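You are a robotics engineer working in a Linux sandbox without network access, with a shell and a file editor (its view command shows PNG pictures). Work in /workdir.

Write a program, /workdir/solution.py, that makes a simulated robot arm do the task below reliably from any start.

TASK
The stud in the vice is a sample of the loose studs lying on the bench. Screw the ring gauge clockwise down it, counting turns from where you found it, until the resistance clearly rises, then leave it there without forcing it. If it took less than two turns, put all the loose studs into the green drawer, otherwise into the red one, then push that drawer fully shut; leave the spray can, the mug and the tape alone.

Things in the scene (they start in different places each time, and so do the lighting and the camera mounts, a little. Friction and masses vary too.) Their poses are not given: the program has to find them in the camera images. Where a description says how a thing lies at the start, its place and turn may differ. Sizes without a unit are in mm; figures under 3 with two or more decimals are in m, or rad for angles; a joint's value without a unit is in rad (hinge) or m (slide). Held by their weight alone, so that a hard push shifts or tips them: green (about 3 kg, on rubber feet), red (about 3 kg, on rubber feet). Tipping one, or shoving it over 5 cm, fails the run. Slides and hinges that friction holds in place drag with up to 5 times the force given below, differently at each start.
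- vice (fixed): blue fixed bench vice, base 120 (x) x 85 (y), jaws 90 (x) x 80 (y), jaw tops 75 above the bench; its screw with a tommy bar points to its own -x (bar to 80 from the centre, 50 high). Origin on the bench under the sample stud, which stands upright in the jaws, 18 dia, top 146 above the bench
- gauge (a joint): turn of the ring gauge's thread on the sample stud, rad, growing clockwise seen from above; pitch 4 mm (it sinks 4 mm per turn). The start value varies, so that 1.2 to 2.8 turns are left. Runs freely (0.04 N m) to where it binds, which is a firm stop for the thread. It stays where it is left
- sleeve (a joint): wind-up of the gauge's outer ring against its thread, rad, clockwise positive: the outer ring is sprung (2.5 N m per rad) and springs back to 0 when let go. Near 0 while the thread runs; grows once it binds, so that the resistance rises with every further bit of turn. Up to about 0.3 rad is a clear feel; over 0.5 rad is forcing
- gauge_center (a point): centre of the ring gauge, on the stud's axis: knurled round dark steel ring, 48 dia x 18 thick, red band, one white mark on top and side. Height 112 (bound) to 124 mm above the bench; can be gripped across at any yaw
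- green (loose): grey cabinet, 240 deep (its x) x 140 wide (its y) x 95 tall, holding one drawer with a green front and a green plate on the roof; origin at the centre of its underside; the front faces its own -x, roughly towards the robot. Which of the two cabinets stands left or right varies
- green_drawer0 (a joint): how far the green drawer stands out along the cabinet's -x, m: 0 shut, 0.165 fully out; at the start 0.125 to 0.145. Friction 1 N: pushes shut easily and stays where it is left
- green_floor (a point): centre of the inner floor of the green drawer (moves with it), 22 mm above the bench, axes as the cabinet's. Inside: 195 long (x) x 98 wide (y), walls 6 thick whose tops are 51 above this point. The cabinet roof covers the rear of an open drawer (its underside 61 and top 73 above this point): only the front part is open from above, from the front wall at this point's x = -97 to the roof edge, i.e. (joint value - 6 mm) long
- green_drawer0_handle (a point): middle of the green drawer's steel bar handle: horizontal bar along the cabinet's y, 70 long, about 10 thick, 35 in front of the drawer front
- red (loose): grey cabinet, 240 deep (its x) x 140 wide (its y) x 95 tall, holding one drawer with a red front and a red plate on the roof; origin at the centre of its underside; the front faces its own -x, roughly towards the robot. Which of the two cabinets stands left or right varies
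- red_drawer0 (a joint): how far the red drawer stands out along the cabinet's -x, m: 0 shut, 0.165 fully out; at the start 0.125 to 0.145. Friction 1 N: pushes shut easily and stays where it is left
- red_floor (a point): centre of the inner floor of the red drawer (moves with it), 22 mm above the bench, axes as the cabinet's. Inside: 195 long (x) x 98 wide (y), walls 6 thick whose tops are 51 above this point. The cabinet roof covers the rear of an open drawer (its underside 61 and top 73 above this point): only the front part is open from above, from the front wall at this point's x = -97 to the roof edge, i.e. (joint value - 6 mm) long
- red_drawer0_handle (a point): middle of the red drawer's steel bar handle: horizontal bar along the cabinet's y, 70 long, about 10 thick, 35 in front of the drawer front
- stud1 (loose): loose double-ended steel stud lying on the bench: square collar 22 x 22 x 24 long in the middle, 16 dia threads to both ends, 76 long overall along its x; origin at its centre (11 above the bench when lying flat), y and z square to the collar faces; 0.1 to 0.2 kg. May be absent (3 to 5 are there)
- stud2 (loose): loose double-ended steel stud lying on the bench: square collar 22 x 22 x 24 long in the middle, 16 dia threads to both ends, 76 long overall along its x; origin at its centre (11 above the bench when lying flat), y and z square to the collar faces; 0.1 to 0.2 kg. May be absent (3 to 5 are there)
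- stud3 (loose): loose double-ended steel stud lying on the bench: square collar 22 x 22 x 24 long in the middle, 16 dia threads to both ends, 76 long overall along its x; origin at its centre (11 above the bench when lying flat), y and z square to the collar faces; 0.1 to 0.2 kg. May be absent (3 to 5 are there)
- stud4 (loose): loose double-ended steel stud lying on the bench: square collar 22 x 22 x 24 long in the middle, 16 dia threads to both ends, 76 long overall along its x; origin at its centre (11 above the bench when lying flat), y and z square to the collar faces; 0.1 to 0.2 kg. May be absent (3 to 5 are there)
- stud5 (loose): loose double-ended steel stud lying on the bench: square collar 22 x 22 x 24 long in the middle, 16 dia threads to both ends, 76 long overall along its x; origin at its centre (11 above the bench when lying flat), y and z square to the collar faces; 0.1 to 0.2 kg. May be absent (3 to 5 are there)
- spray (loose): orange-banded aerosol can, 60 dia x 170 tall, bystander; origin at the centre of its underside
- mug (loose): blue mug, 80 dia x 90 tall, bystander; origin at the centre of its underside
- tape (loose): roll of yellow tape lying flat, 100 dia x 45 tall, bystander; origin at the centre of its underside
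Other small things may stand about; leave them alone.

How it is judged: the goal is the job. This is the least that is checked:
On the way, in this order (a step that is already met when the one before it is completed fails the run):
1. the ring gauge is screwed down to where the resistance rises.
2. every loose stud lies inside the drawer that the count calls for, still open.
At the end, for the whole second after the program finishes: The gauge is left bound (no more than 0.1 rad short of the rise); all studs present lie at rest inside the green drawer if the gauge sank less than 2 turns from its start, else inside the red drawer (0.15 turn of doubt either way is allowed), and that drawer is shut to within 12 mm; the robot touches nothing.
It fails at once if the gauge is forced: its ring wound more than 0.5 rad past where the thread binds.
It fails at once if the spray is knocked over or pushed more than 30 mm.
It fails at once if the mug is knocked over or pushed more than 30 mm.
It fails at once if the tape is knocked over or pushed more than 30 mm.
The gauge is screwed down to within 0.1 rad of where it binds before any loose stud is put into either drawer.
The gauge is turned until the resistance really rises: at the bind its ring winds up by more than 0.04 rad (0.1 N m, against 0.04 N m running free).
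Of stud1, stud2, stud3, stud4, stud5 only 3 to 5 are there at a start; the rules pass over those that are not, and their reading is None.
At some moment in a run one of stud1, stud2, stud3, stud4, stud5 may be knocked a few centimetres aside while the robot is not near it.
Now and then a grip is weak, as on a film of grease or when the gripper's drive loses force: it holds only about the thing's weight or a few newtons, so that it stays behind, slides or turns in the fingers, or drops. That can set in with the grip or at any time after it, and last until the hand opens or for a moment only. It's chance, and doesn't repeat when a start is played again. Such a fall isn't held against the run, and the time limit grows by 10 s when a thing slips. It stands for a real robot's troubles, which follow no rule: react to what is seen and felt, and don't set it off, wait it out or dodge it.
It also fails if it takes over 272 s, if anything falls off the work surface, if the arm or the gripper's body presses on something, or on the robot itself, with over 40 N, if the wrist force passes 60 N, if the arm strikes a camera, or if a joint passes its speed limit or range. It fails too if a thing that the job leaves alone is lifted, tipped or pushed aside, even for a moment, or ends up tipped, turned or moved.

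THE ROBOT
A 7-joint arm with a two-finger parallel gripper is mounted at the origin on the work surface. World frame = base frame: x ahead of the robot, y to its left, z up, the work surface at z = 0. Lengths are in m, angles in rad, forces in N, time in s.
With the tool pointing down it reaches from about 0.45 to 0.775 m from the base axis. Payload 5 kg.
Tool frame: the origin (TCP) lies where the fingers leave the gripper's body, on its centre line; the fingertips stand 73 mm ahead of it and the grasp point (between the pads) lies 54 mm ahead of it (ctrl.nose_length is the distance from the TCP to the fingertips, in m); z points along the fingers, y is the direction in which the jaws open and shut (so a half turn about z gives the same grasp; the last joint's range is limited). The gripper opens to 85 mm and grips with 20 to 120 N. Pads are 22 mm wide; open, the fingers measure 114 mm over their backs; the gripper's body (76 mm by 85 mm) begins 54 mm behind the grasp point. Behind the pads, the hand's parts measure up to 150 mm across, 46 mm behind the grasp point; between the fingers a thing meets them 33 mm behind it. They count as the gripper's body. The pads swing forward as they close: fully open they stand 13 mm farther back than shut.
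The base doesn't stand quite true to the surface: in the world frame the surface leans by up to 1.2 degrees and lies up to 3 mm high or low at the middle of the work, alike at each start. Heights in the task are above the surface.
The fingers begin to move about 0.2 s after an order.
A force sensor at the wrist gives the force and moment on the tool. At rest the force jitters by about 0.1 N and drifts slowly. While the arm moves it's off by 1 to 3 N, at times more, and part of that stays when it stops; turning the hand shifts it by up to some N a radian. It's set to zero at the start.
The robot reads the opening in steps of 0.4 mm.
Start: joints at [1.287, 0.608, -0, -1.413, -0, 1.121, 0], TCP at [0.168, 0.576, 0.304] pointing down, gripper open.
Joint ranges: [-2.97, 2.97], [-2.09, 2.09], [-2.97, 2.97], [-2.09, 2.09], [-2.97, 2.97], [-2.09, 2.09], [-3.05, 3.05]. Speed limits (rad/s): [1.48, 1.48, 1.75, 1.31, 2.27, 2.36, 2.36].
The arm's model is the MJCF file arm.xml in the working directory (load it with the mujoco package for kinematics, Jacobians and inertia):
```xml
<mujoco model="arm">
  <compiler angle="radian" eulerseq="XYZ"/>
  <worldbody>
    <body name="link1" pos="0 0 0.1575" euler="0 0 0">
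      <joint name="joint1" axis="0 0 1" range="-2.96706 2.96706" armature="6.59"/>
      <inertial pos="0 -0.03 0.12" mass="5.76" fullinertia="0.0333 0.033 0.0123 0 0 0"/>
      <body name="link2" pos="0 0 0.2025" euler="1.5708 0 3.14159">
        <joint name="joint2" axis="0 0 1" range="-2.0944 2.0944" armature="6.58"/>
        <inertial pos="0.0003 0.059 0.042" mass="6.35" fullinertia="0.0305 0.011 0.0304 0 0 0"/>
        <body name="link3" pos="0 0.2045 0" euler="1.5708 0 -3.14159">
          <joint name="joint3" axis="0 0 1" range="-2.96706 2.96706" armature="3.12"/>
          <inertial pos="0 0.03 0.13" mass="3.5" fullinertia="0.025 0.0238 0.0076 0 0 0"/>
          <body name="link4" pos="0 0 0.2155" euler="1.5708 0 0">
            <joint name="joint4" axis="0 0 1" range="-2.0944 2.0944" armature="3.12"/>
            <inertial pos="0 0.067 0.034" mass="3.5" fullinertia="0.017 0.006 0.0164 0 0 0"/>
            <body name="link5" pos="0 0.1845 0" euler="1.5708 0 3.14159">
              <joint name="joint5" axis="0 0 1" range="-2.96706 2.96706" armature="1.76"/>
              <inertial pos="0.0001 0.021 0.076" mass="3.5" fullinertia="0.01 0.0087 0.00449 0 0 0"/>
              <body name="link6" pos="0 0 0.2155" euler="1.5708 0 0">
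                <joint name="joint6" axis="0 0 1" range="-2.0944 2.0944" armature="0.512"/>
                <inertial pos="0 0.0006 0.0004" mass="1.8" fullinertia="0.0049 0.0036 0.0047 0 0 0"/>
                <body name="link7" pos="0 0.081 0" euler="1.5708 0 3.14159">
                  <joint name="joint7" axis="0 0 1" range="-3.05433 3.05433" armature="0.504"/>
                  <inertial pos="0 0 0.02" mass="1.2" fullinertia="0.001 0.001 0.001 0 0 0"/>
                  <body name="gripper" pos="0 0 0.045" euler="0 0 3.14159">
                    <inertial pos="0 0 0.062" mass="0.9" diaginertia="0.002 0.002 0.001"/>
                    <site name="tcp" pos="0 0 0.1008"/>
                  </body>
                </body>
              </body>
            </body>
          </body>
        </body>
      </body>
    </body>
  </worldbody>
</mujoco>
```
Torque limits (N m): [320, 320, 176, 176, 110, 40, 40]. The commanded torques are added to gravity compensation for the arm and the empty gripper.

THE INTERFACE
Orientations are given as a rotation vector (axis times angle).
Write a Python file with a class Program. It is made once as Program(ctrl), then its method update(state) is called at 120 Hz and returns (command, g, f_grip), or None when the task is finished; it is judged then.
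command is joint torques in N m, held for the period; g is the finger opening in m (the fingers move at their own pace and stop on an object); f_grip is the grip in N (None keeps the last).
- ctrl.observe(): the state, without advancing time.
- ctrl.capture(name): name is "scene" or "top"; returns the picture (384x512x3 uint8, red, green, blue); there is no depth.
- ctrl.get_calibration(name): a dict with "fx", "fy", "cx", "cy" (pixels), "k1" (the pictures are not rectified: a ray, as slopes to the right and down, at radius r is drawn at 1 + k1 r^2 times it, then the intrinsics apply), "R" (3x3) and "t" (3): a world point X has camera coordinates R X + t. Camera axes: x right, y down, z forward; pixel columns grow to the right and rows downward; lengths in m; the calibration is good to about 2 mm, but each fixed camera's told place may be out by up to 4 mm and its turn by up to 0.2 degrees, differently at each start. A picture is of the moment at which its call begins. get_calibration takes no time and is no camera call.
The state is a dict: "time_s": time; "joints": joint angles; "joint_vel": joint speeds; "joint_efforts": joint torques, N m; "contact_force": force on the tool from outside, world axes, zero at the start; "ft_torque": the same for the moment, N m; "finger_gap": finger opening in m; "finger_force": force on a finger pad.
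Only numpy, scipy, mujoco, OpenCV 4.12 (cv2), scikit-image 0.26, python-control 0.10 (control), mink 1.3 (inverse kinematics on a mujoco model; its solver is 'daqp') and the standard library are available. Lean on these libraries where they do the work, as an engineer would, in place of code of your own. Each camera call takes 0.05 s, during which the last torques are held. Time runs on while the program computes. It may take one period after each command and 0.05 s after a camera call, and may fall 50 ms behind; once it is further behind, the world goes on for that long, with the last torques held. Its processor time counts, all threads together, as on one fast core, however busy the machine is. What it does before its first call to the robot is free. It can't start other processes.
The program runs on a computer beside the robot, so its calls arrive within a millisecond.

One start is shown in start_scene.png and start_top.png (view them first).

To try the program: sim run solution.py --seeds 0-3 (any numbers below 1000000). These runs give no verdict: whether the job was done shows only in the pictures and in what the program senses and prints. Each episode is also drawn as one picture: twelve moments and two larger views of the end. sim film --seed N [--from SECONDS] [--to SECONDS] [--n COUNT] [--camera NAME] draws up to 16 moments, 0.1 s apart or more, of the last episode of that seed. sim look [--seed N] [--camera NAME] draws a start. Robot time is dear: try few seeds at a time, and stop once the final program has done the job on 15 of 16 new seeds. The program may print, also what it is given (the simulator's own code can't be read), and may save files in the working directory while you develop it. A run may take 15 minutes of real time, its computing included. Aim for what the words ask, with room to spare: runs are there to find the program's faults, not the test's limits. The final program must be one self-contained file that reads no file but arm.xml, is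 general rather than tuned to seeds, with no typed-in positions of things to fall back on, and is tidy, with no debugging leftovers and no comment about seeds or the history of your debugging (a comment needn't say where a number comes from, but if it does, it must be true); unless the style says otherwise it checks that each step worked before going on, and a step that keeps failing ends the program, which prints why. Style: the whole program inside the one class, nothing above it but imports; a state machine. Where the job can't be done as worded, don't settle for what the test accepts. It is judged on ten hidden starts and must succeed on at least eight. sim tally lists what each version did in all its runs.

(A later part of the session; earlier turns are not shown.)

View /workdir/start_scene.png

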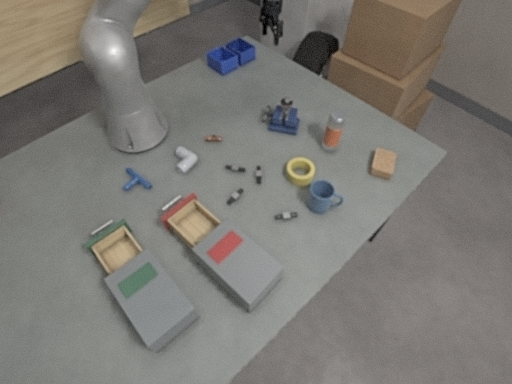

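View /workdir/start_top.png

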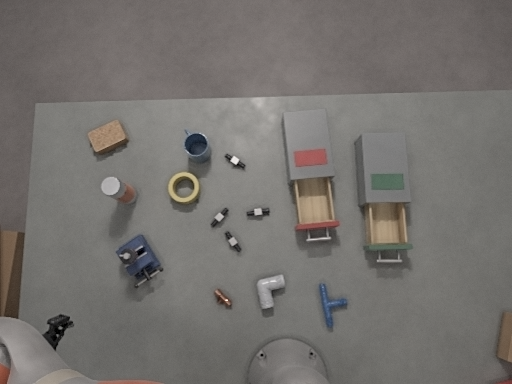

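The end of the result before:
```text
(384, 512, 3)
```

```bash
cd /workdir; mkdir -p dev data; cat > dev/grab.py <<'E'
import numpy as np, pickle, time, os
class Program:
    def __init__(s, ctrl):
        s.c=ctrl; s.d={'scene':[], 'top':[]}; s.n=0
        s.q0=np.array(ctrl.observe()['joints'])
    def update(s, st):
        s.n+=1
        if s.n<=8:
            k=['scene','top'][s.n%2]
            s.d[k].append(s.c.capture(k))
            return np.zeros(7),0.085,None
        s.d['cal']={k:s.c.get_calibration(k) for k in ('scene','top')}
        s.d['st']=dict(st)
        name='data/g_%d.pkl'%time.time_ns()
        pickle.dump(s.d,open(name,'wb'))
        print(name, st, s.d['cal'], [a for a in dir(s.c) if not a.startswith('_')], s.c.nose_length)
        return None
E
time sim run dev/grab.py --seeds 0-1; ls data pics
```

```text
seed 0: ran (1.77 s)
  peaks (forces smoothed over 0.04 s; joint_speed as a share of its limit): {'wrist_N': 0.4, 'joint_speed': 0.01}
  printed:
    data/g_1799221553214399789.pkl {'time_s': 0.4667, 'joints': array([ 1.28700477e+00,  6.08374098e-01,  1.86573620e-05, -1.41353953e+00,
            1.89752404e-05,  1.12052321e+00,  6.18198190e-06]), 'joint_vel': array([-0.00173209, -0.00010602, -0.00084136,  0.00103825, -0.00011215,
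           -0.00189283, -0.00041909]), 'joint_efforts': array([-6.67255296e-01, -5.81231004e+01, -8.02522734e-01,  2.39225486e+01,
           -6.67756919e-01, -2.79228328e-03,  4.94518127e-03]), 'contact_force': array([-0.15843287,  0.04521964,  0.10497703]), 'ft_torque': array([-0.00644924, -0.00326679,  0.00371184]), 'finger_force': 0.0, 'finger_gap': 0.084825} {'scene': {'fx': 311.2776981753805, 'fy': 311.2776981753805, 'cx': 250.04393102321475, 'cy': 194.02131281462843, 'k1': -0.06064974935117072, 'R': array([[ 0.64753899,  0.76201431, -0.00523875],
           [ 0.62762006, -0.53720821, -0.56347173],
           [-0.43218783,  0.36158197, -0.82611873]]), 't': array([-0.43189961, -0.26368376,  1.31395193])}, 'top': {'fx': 391.9862304474287, 'fy': 391.9862304474287, 'cx': 255.00972539605831, 'cy': 189.3385168641493, 'k1': -0.008980942218015722, 'R': array([[-5.85127559e-03, -9.99982556e-01,  8.05991009e-04],
           [-9.83048297e-01,  5.60447746e-03, -1.83261111e-01],
           [ 1.83253397e-01, -1.86463935e-03, -9.83063943e-01]]), 't': array([0.06981573, 0.59171773, 1.19510139])}} ['Unreachable', 'capture', 'get_calibration', 'nose_length', 'observe'] 0.0726
seed 1: ran (1.77 s)
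  peaks (forces smoothed over 0.04 s; joint_speed as a share of its limit): {'wrist_N': 0.4, 'joint_speed': 0.01}
  printed:
    data/g_1799221553295163007.pkl {'time_s': 0.4667, 'joints': array([ 1.28700638e+00,  6.08372507e-01,  1.12202933e-05, -1.41353286e+00,
            1.41872737e-05,  1.12050993e+00,  8.03058212e-06]), 'joint_vel': array([-0.00111345,  0.00133861, -0.00065869,  0.00080436, -0.00184794,
           -0.00196752,  0.00064799]), 'joint_efforts': array([-6.61260531e-01, -5.81240134e+01, -7.92460649e-01,  2.39255805e+01,
           -6.68511376e-01, -3.76705384e-03, -4.16273969e-03]), 'contact_force': array([-0.01435648,  0.22969551,  0.19121473]), 'ft_torque': array([0.00105504, 0.00126648, 0.00511988]), 'finger_force': 0.0, 'finger_gap': 0.084825} {'scene': {'fx': 311.2776981753805, 'fy': 311.2776981753805, 'cx': 250.04393102321475, 'cy': 194.02131281462843, 'k1': -0.06064974935117072, 'R': array([[ 0.67218458,  0.74038267, -0.00117689],
           [ 0.59517374, -0.54129524, -0.5939425 ],
           [-0.44038177,  0.39853854, -0.80450664]]), 't': array([-0.4516775 , -0.23797463,  1.29273671])}, 'top': {'fx': 391.9862304474287, 'fy': 391.9862304474287, 'cx': 255.00972539605831, 'cy': 189.3385168641493, 'k1': -0.008980942218015722, 'R': array([[-4.06200945e-02, -9.99138996e-01, -8.44237389e-03],
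           [-9.80817698e-01,  4.14845751e-02, -1.90461737e-01],
           [ 1.90647977e-01,  5.43855959e-04, -9.81658318e-01]]), 't': array([0.10363127, 0.58713798, 1.21566775])}} ['Unreachable', 'capture', 'get_calibration', 'nose_length', 'observe'] 0.0726
seed 0 drawn, picture: /workdir/pics/film_2_0.png
seed 1 drawn, picture: /workdir/pics/film_2_1.png
2 run
data:
g_1799221553214399789.pkl
g_1799221553295163007.pkl

pics:
film_2_0.png
film_2_1.png
look_1.png
look_2.png
look_3.png
look_4.png

real	0m4.207s
user	0m0.026s
sys	0m0.004s
```

```bash
cd /workdir; sim run dev/grab.py --seeds 2-23 | grep -E "^seed.*ran|data/" | cut -c1-40 | paste - - ; python - <<'E'
import glob,pickle,cv2,numpy as np,os
fs=sorted(glob.glob('data/g_*.pkl'))
print(len(fs))
E
```

View /workdir/pics/film_2_0.png

```text
seed 2: ran (1.77 s)	    data/g_1799221562878842722.pkl {'tim
seed 3: ran (1.77 s)	    data/g_1799221562677989518.pkl {'tim
seed 4: ran (1.77 s)	    data/g_1799221563651994425.pkl {'tim
seed 5: ran (1.77 s)	    data/g_1799221563639348146.pkl {'tim
seed 6: ran (1.77 s)	    data/g_1799221567390508259.pkl {'tim
seed 7: ran (1.77 s)	    data/g_1799221567618261442.pkl {'tim
seed 8: ran (1.77 s)	    data/g_1799221567836992598.pkl {'tim
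seed 9: ran (1.77 s)	    data/g_1799221568487584813.pkl {'tim
seed 10: ran (1.77 s)	    data/g_1799221572161326021.pkl {'tim
seed 11: ran (1.77 s)	    data/g_1799221573073592544.pkl {'tim
seed 12: ran (1.77 s)	    data/g_1799221572790349041.pkl {'tim
seed 13: ran (1.77 s)	    data/g_1799221573639123088.pkl {'tim
seed 14: ran (1.77 s)	    data/g_1799221576640138535.pkl {'tim
seed 15: ran (1.77 s)	    data/g_1799221578404981527.pkl {'tim
seed 16: ran (1.77 s)	    data/g_1799221578372697574.pkl {'tim
seed 17: ran (1.77 s)	    data/g_1799221578391799367.pkl {'tim
seed 18: ran (1.77 s)	    data/g_1799221581286142488.pkl {'tim
seed 19: ran (1.77 s)	    data/g_1799221583571138742.pkl {'tim
seed 20: ran (1.77 s)	    data/g_1799221583049649719.pkl {'tim
seed 21: ran (1.77 s)	    data/g_1799221583752049931.pkl {'tim
seed 22: ran (1.77 s)	    data/g_1799221585769298584.pkl {'tim
seed 23: ran (1.77 s)	    data/g_1799221587045469067.pkl {'tim
24
```

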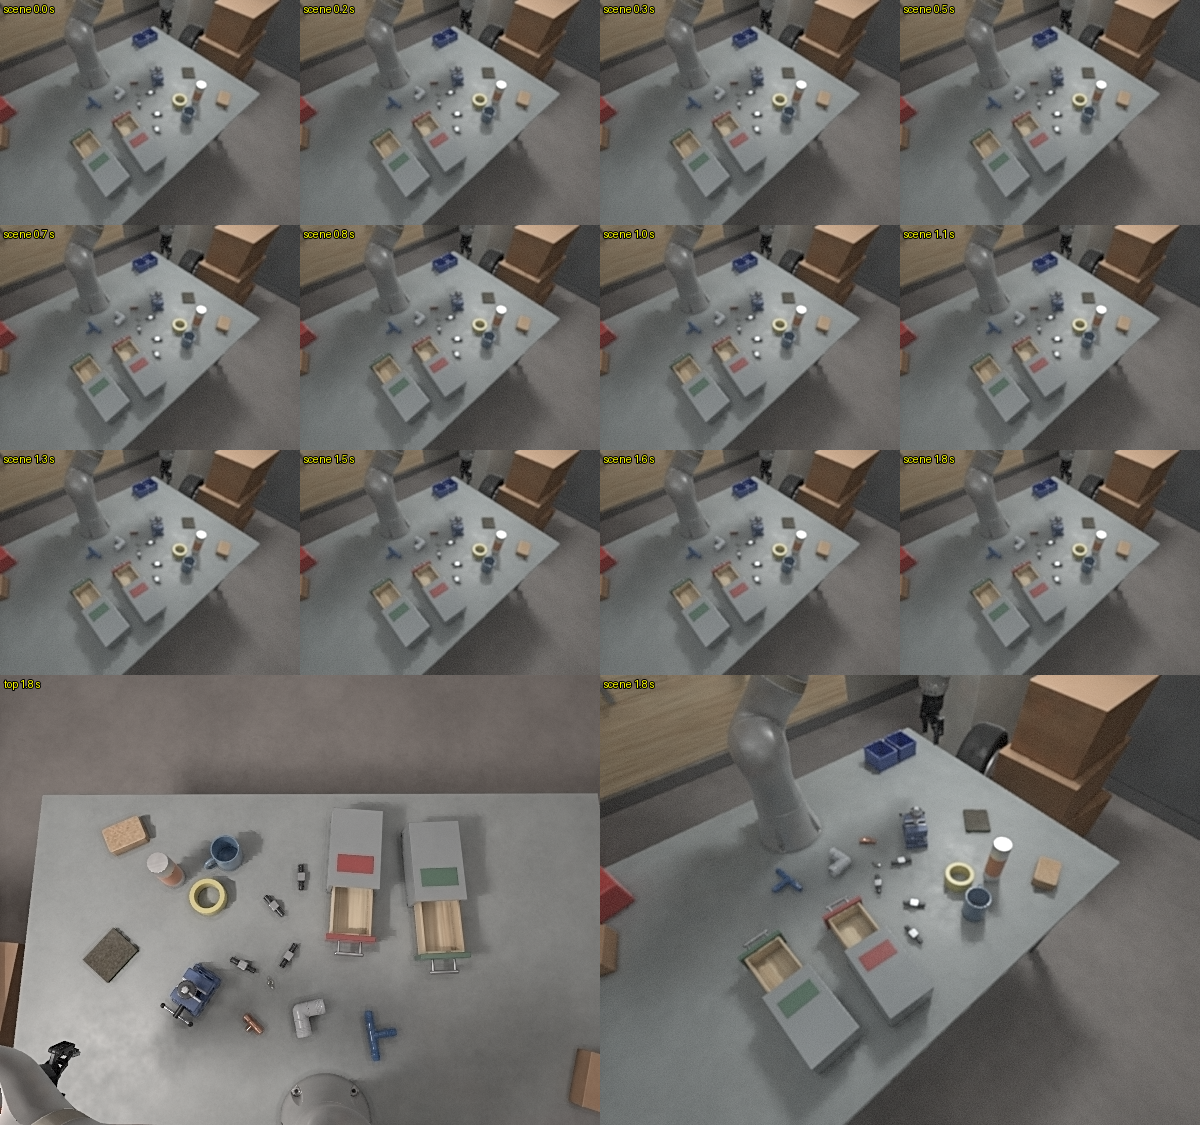

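```bash
cd /workdir; python - <<'E'
import os,glob
m={0:'3214399789',1:'3295163007',2:'2878842722',3:'2677989518',4:'3651994425',5:'3639348146',6:'7390508259',7:'7618261442',8:'7836992598',9:'8487584813',10:'2161326021',11:'3073592544',12:'2790349041',13:'3639123088',14:'6640138535',15:'8404981527',16:'8372697574',17:'8391799367',18:'1286142488',19:'3571138742',20:'3049649719',21:'3752049931',22:'5769298584',23:'7045469067'}
for k,v in m.items(): os.rename(glob.glob('data/g_*%s.pkl'%v)[0],'data/s%d.pkl'%k)
E
cat > dev/u.py <<'E'
import pickle,numpy as np,cv2
def load(s):
    d=pickle.load(open('/workdir/data/s%d.pkl'%s,'rb'))
    return {k:np.mean(d[k],0).astype(np.float32) for k in ('top','scene')},d['cal'],d
def proj(c,X):
    P=X@c['R'].T+c['t']; u=P[...,:2]/P[...,2:]
    u=u*(1+c['k1']*(u**2).sum(-1,keepdims=True))
    return u*[c['fx'],c['fy']]+[c['cx'],c['cy']]
def ortho(im,c,z,x0,x1,y0,y1,res):
    xs=np.arange(x1,x0,-res); ys=np.arange(y1,y0,-res)
    X=np.stack(np.broadcast_arrays(xs[:,None],ys[None],z),-1)
    p=proj(c,X).astype(np.float32)
    return cv2.remap(im,p[...,0],p[...,1],cv2.INTER_CUBIC)
def save(n,tiles,w):
    tiles=list(tiles)
    while len(tiles)%w: tiles.append(tiles[0]*0)
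    im=np.vstack([np.hstack(tiles[i:i+w]) for i in range(0,len(tiles),w)])
    cv2.imwrite('/workdir/pics/'+n+'.png',np.clip(im,0,255).astype(np.uint8)[...,::-1])
E
cd dev; python - <<'E'
from u import *
T=[]
for s in range(24):
    im,cal,d=load(s)
    t=ortho(im['top'],cal['top'],0.01,0.2,0.95,-0.55,0.65,0.002)
    cv2.putText(t,str(s),(5,20),0,.7,(255,255,0),2)
    T.append(t)
    if s<3: print(np.std(np.array(d['top'],float),0).mean(),np.std(np.array(d['scene'],float),0).mean(), [-c['R'].T@c['t'] for c in cal.values()])
save('a',T[:12],3);save('b',T[12:],3)
E
```

View /workdir/pics/a.png

View /workdir/pics/b.png

```text
1.1097414507857952 2.575699363264372 [array([ 1.01303909, -0.28764073,  0.93463934]), array([0.36308923, 0.06872668, 1.28324367])]
1.0471045223592188 2.3386058277327058 [array([ 1.01454459, -0.30960574,  0.89814045]), array([0.34832023, 0.07852372, 1.30607257])]
1.216207917076352 2.4875355163963735 [array([ 1.03284507, -0.2830841 ,  0.92216531]), array([0.35803142, 0.09643276, 1.30905133])]
```

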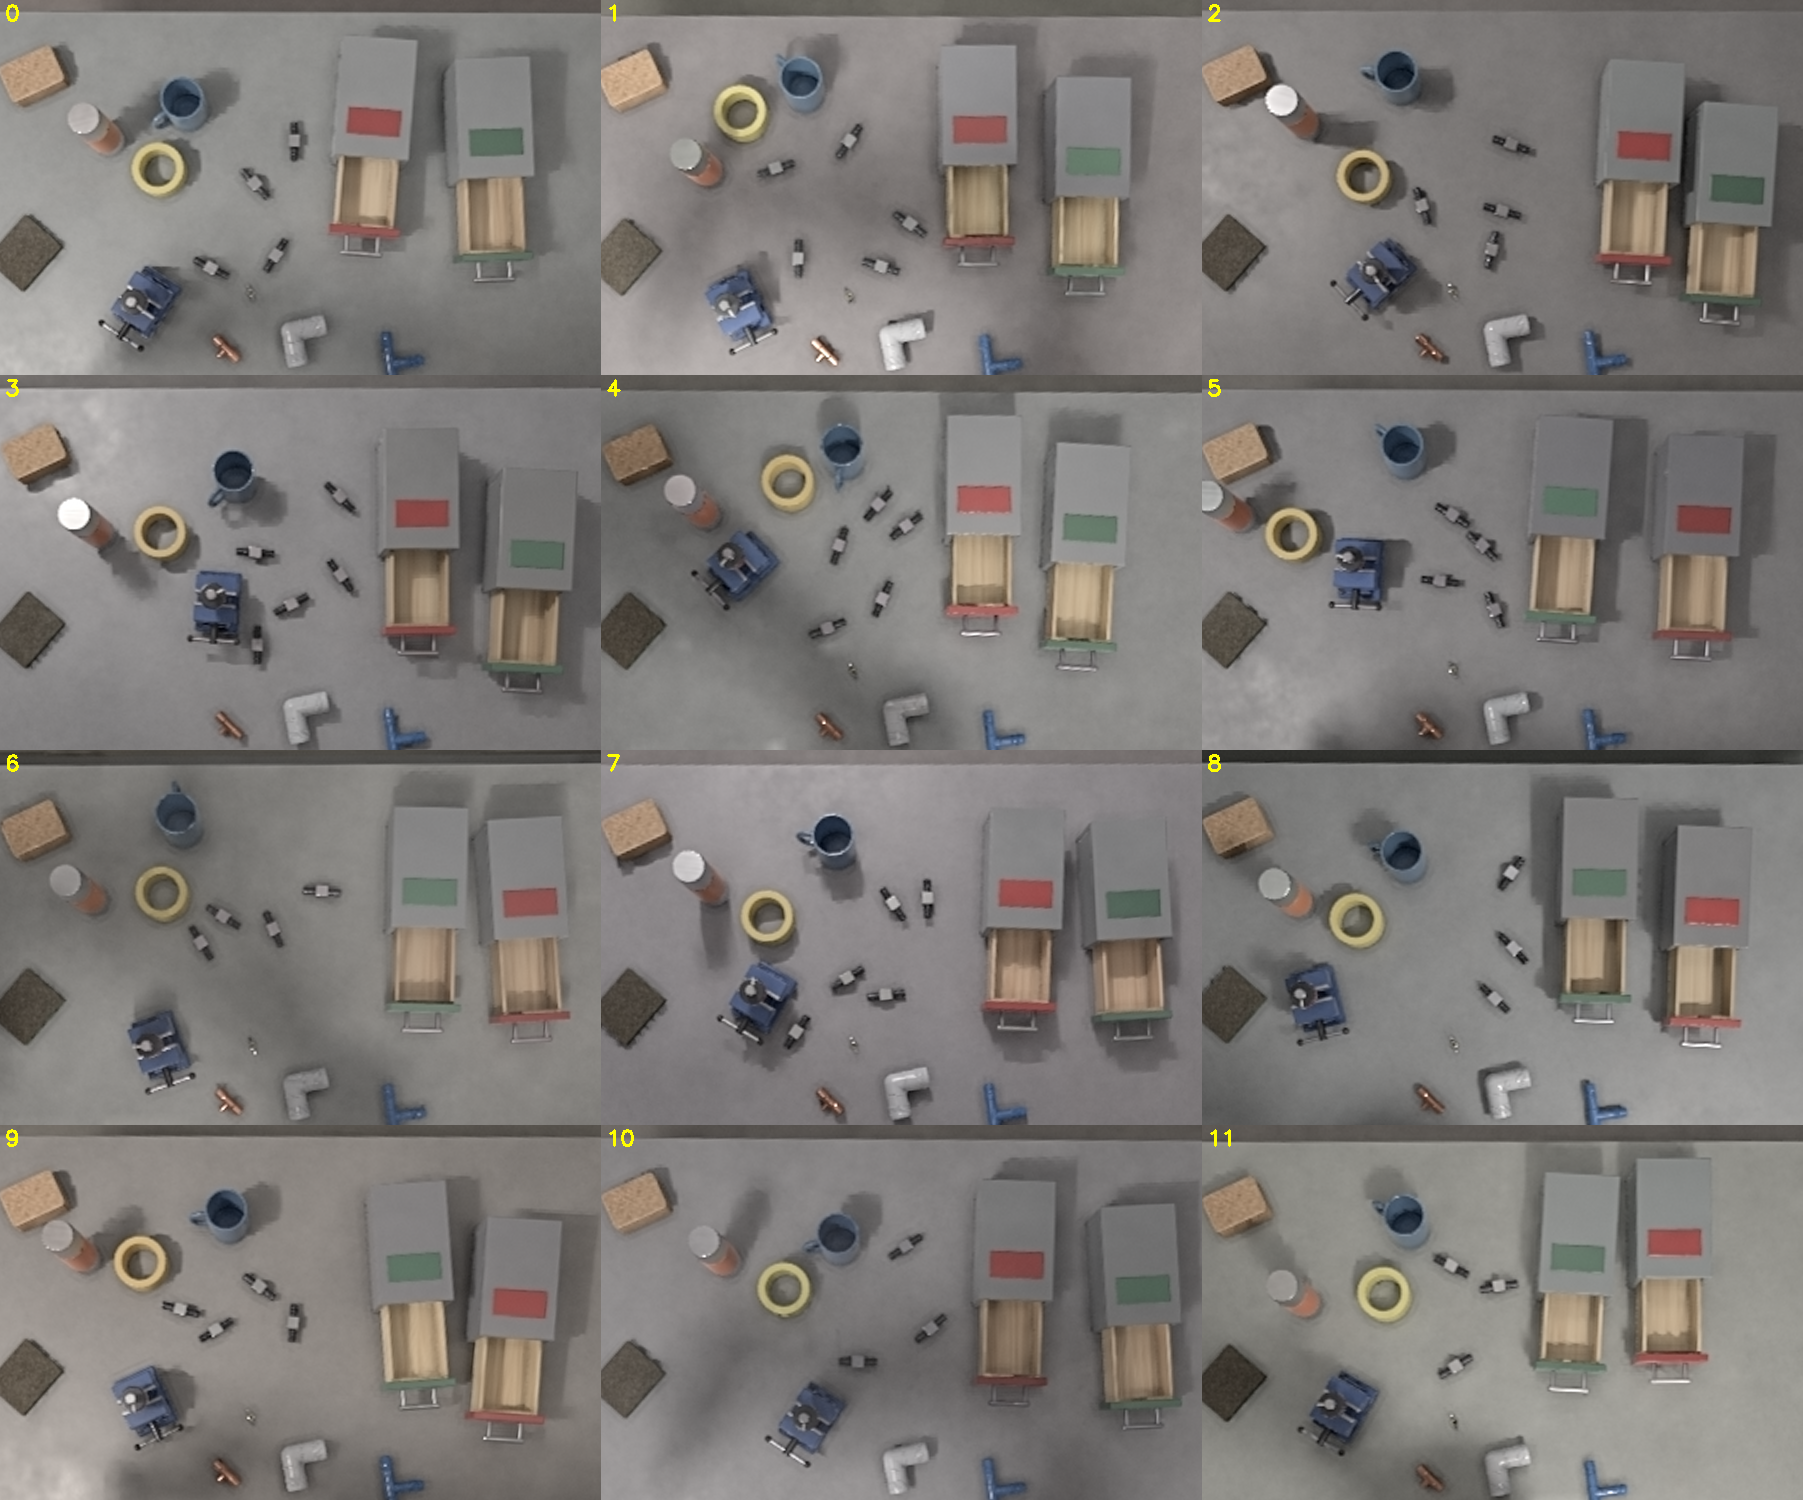

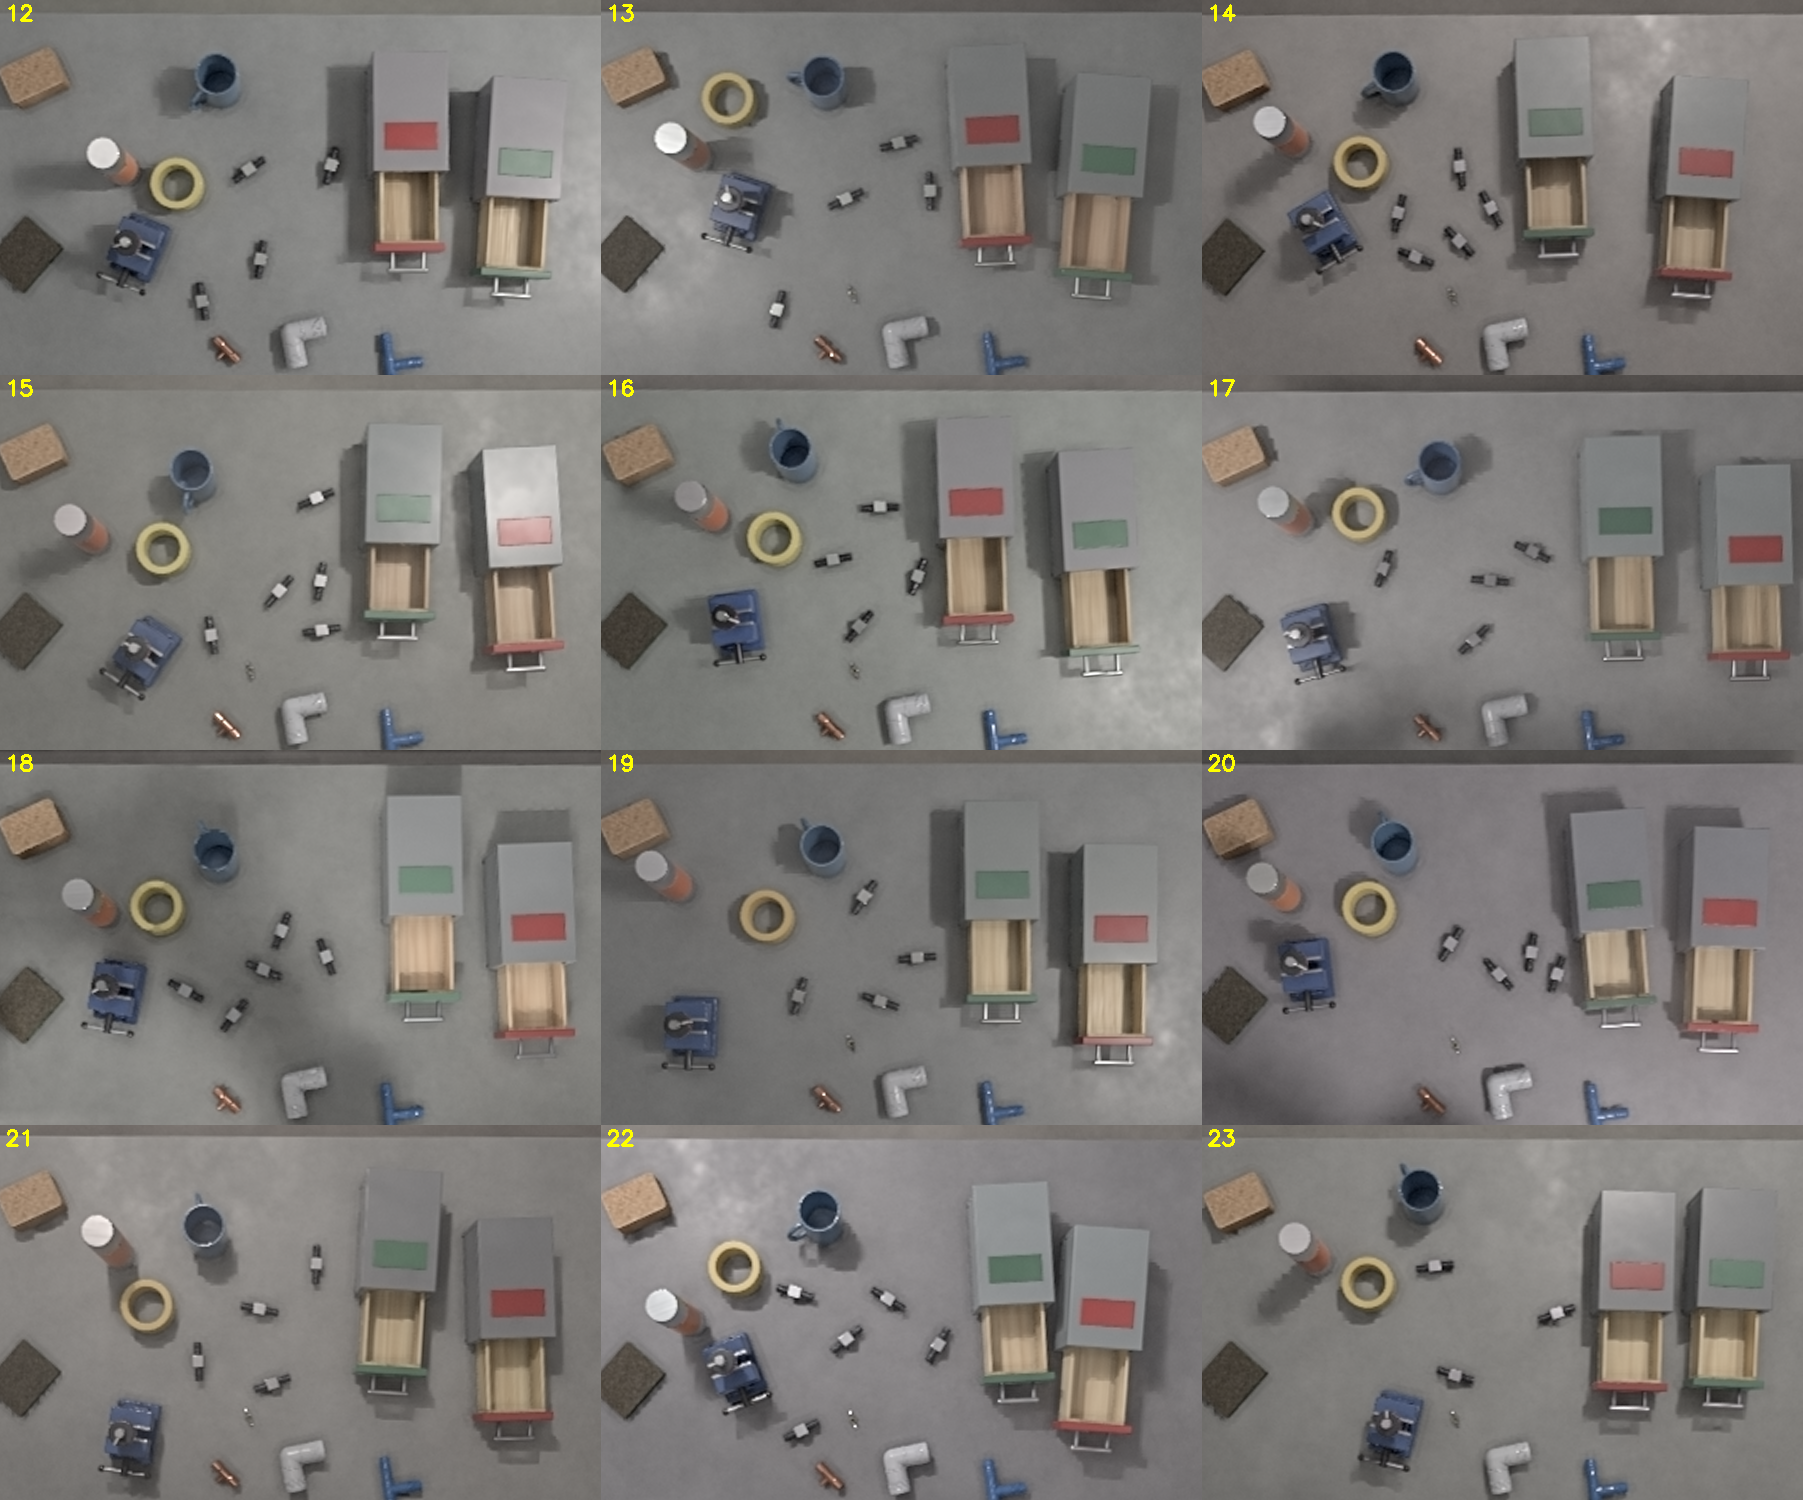

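```bash
cd /workdir/dev; python - <<'E'
from u import *
from scipy import ndimage as ni
T=[]
for s in range(12):
    im,cal,d=load(s)
    t=ortho(im['top'],cal['top'],0.06,0.25,0.65,0.1,0.6,0.002)
    b=(t[...,2]-t[...,0]>20)
    b=ni.uniform_filter(b*1.,40); i,j=np.unravel_index(b.argmax(),b.shape)
    x,y=.65-i*.002,.6-j*.002
    for k in ('top','scene'):
        p=proj(cal[k],np.array([x,y,.08])).astype(int)
        T.append(cv2.resize(im[k][p[1]-30:p[1]+30,p[0]-30:p[0]+30],None,fx=5,fy=5,interpolation=cv2.INTER_CUBIC)*1.4)
save('a',T,6)
im,cal,d=load(3)
save('b',[cv2.resize(im['top'][110:290,100:430],None,fx=5,fy=5,interpolation=cv2.INTER_CUBIC)*1.3,cv2.resize(im['scene'][110:290,60:390],None,fx=5,fy=5,interpolation=cv2.INTER_CUBIC)*1.3],1)
E
```

View /workdir/pics/a.png

View /workdir/pics/b.png

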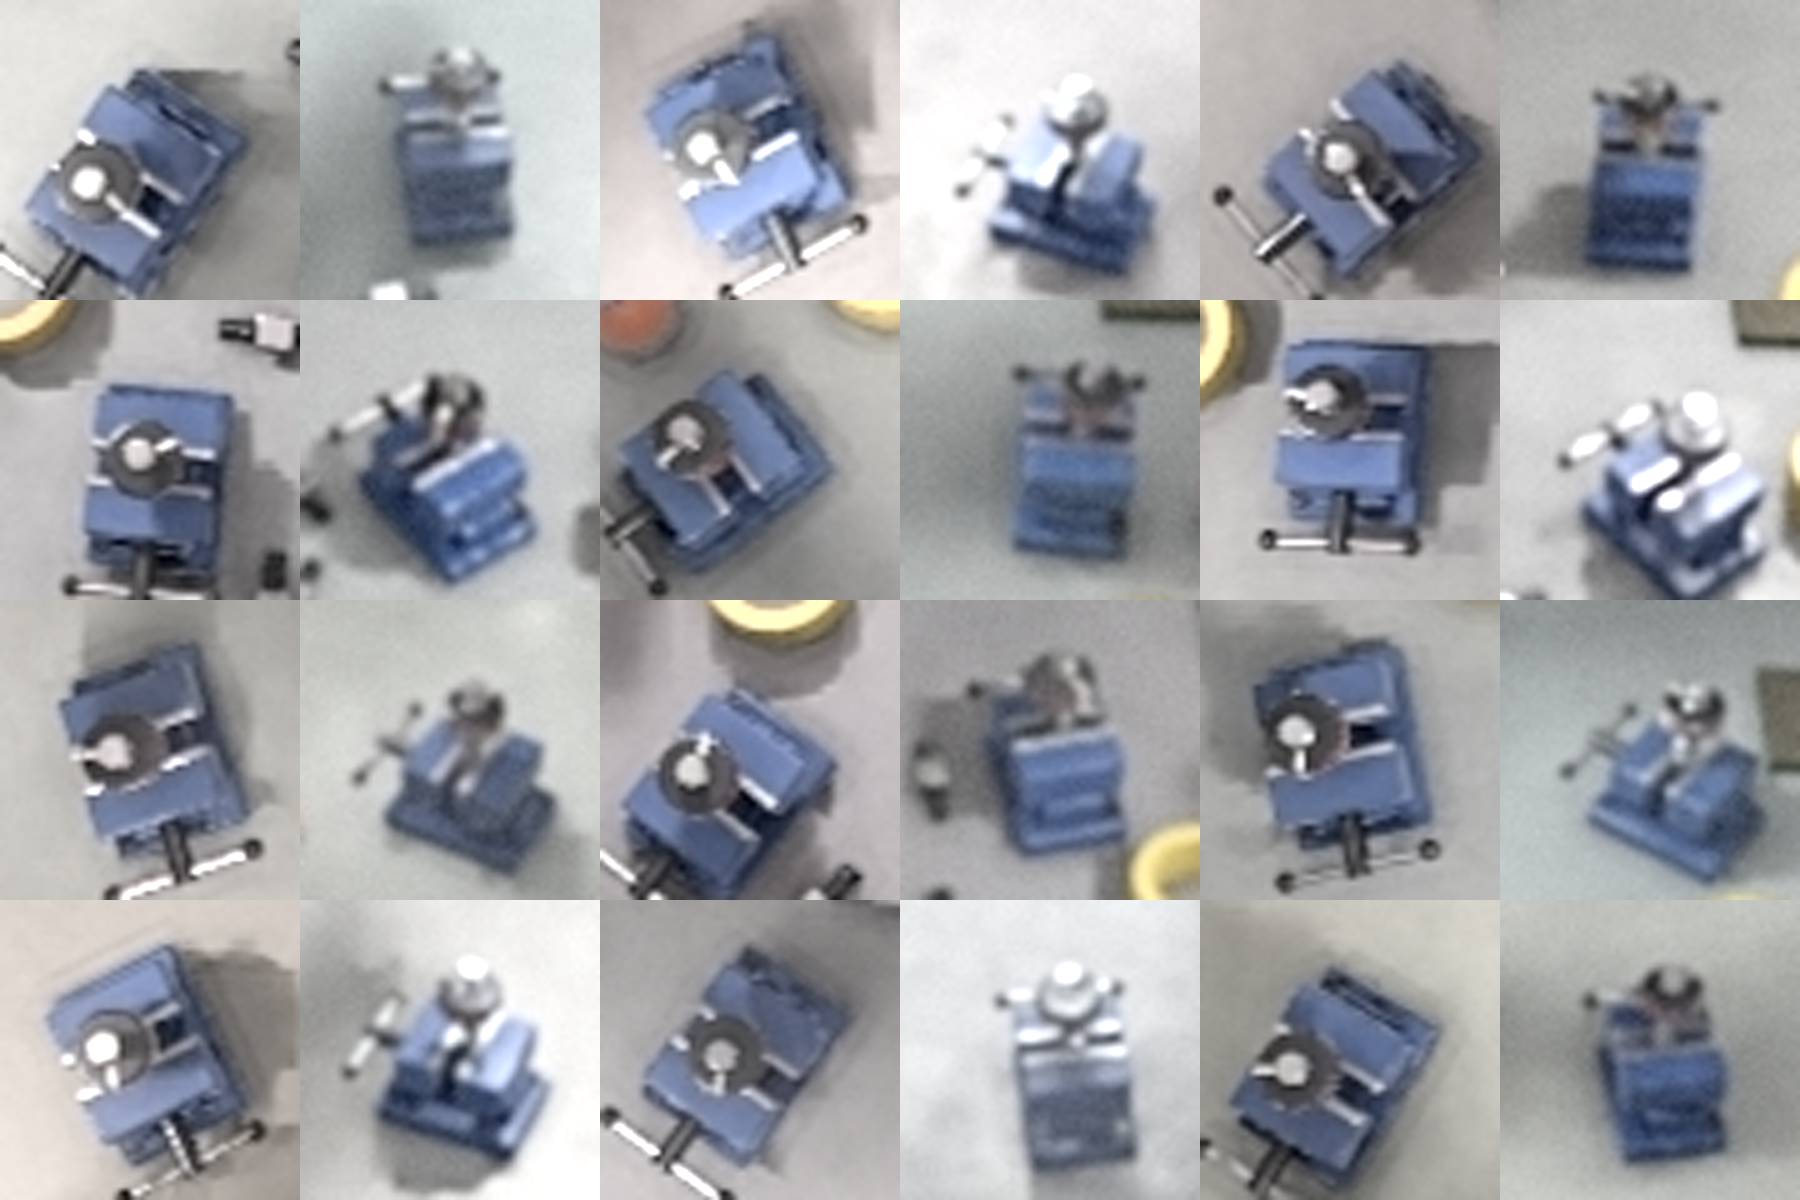

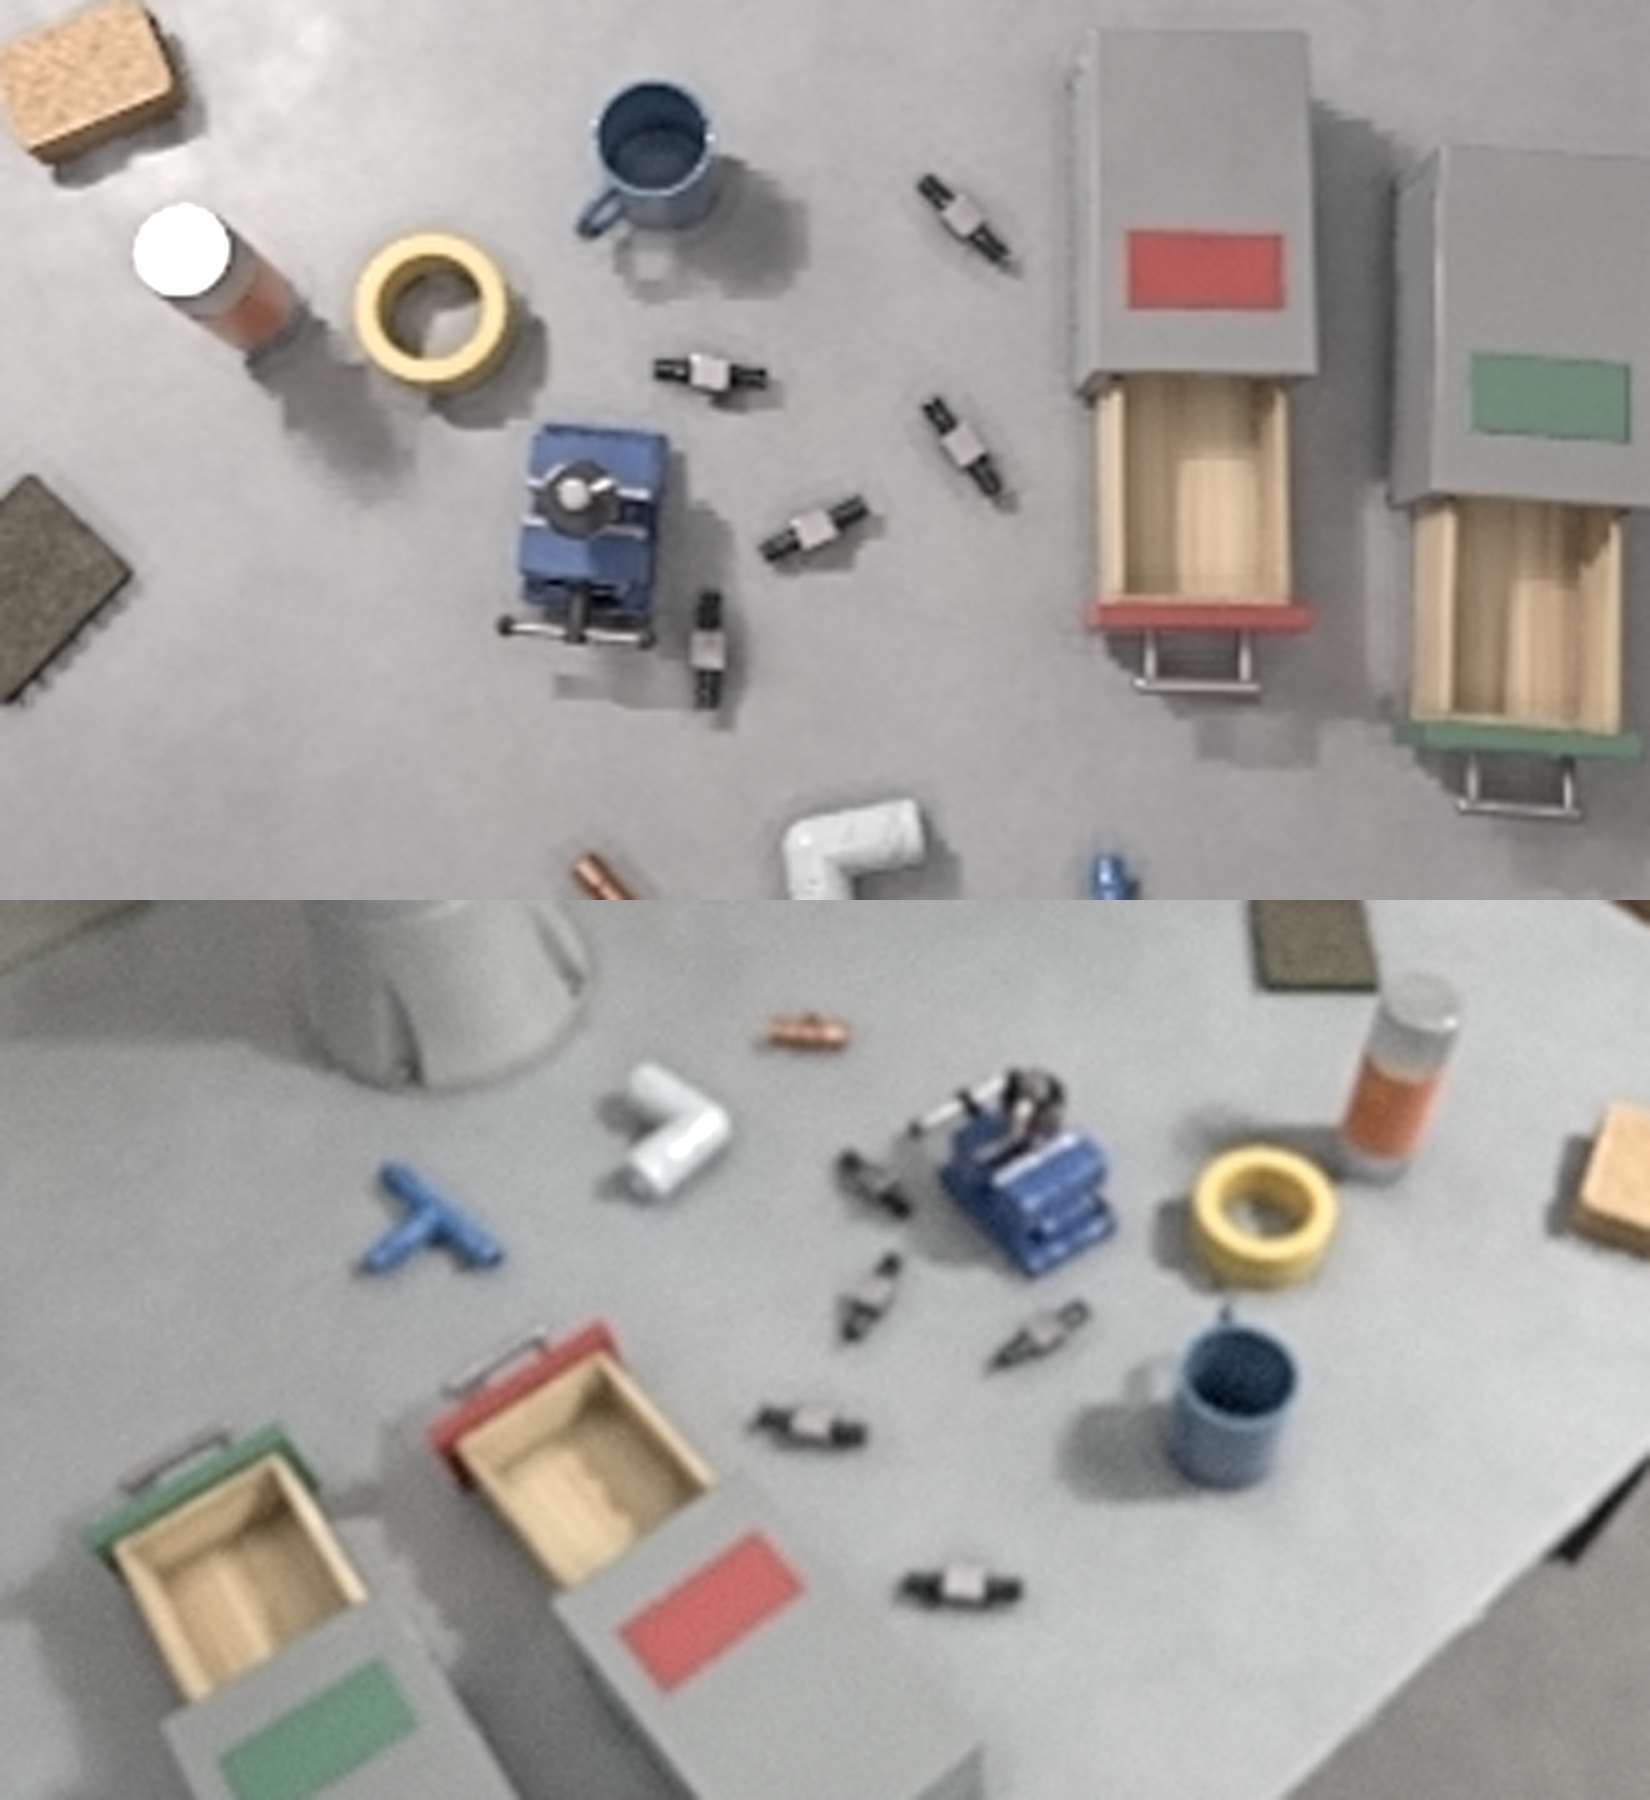

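```bash
cd /workdir/dev; python - <<'E'
from u import *
T=[]
for s,(x0,x1,y0,y1) in [(3,(0.36,0.86,-0.32,-0.06)),(1,(0.36,0.86,-0.22,0.04))]:
  im,cal,d=load(s)
  for k in ('top','scene'):
    t=ortho(im[k],cal[k],0.095,x0,x1,y0,y1,0.0005)[:1000,:520]*1.3
    for i in range(0,1000,100): t[i,:12]=255
    T.append(t)
save('a',T,4)
E
cd ..; sim film --seed 0 --camera foo; python -c "import mujoco,mink,os;print(mujoco.__version__,os.listdir(os.path.dirname(mink.__file__)))"
```

View /workdir/pics/a.png

```text
3.10.0 ['limits', 'contrib', 'tasks', 'configuration.py', '__init__.py', 'lie', 'constants.py', 'exceptions.py', 'solve_ik.py', '__pycache__', 'py.typed', 'utils.py']
refused: cameras: scene, top
```

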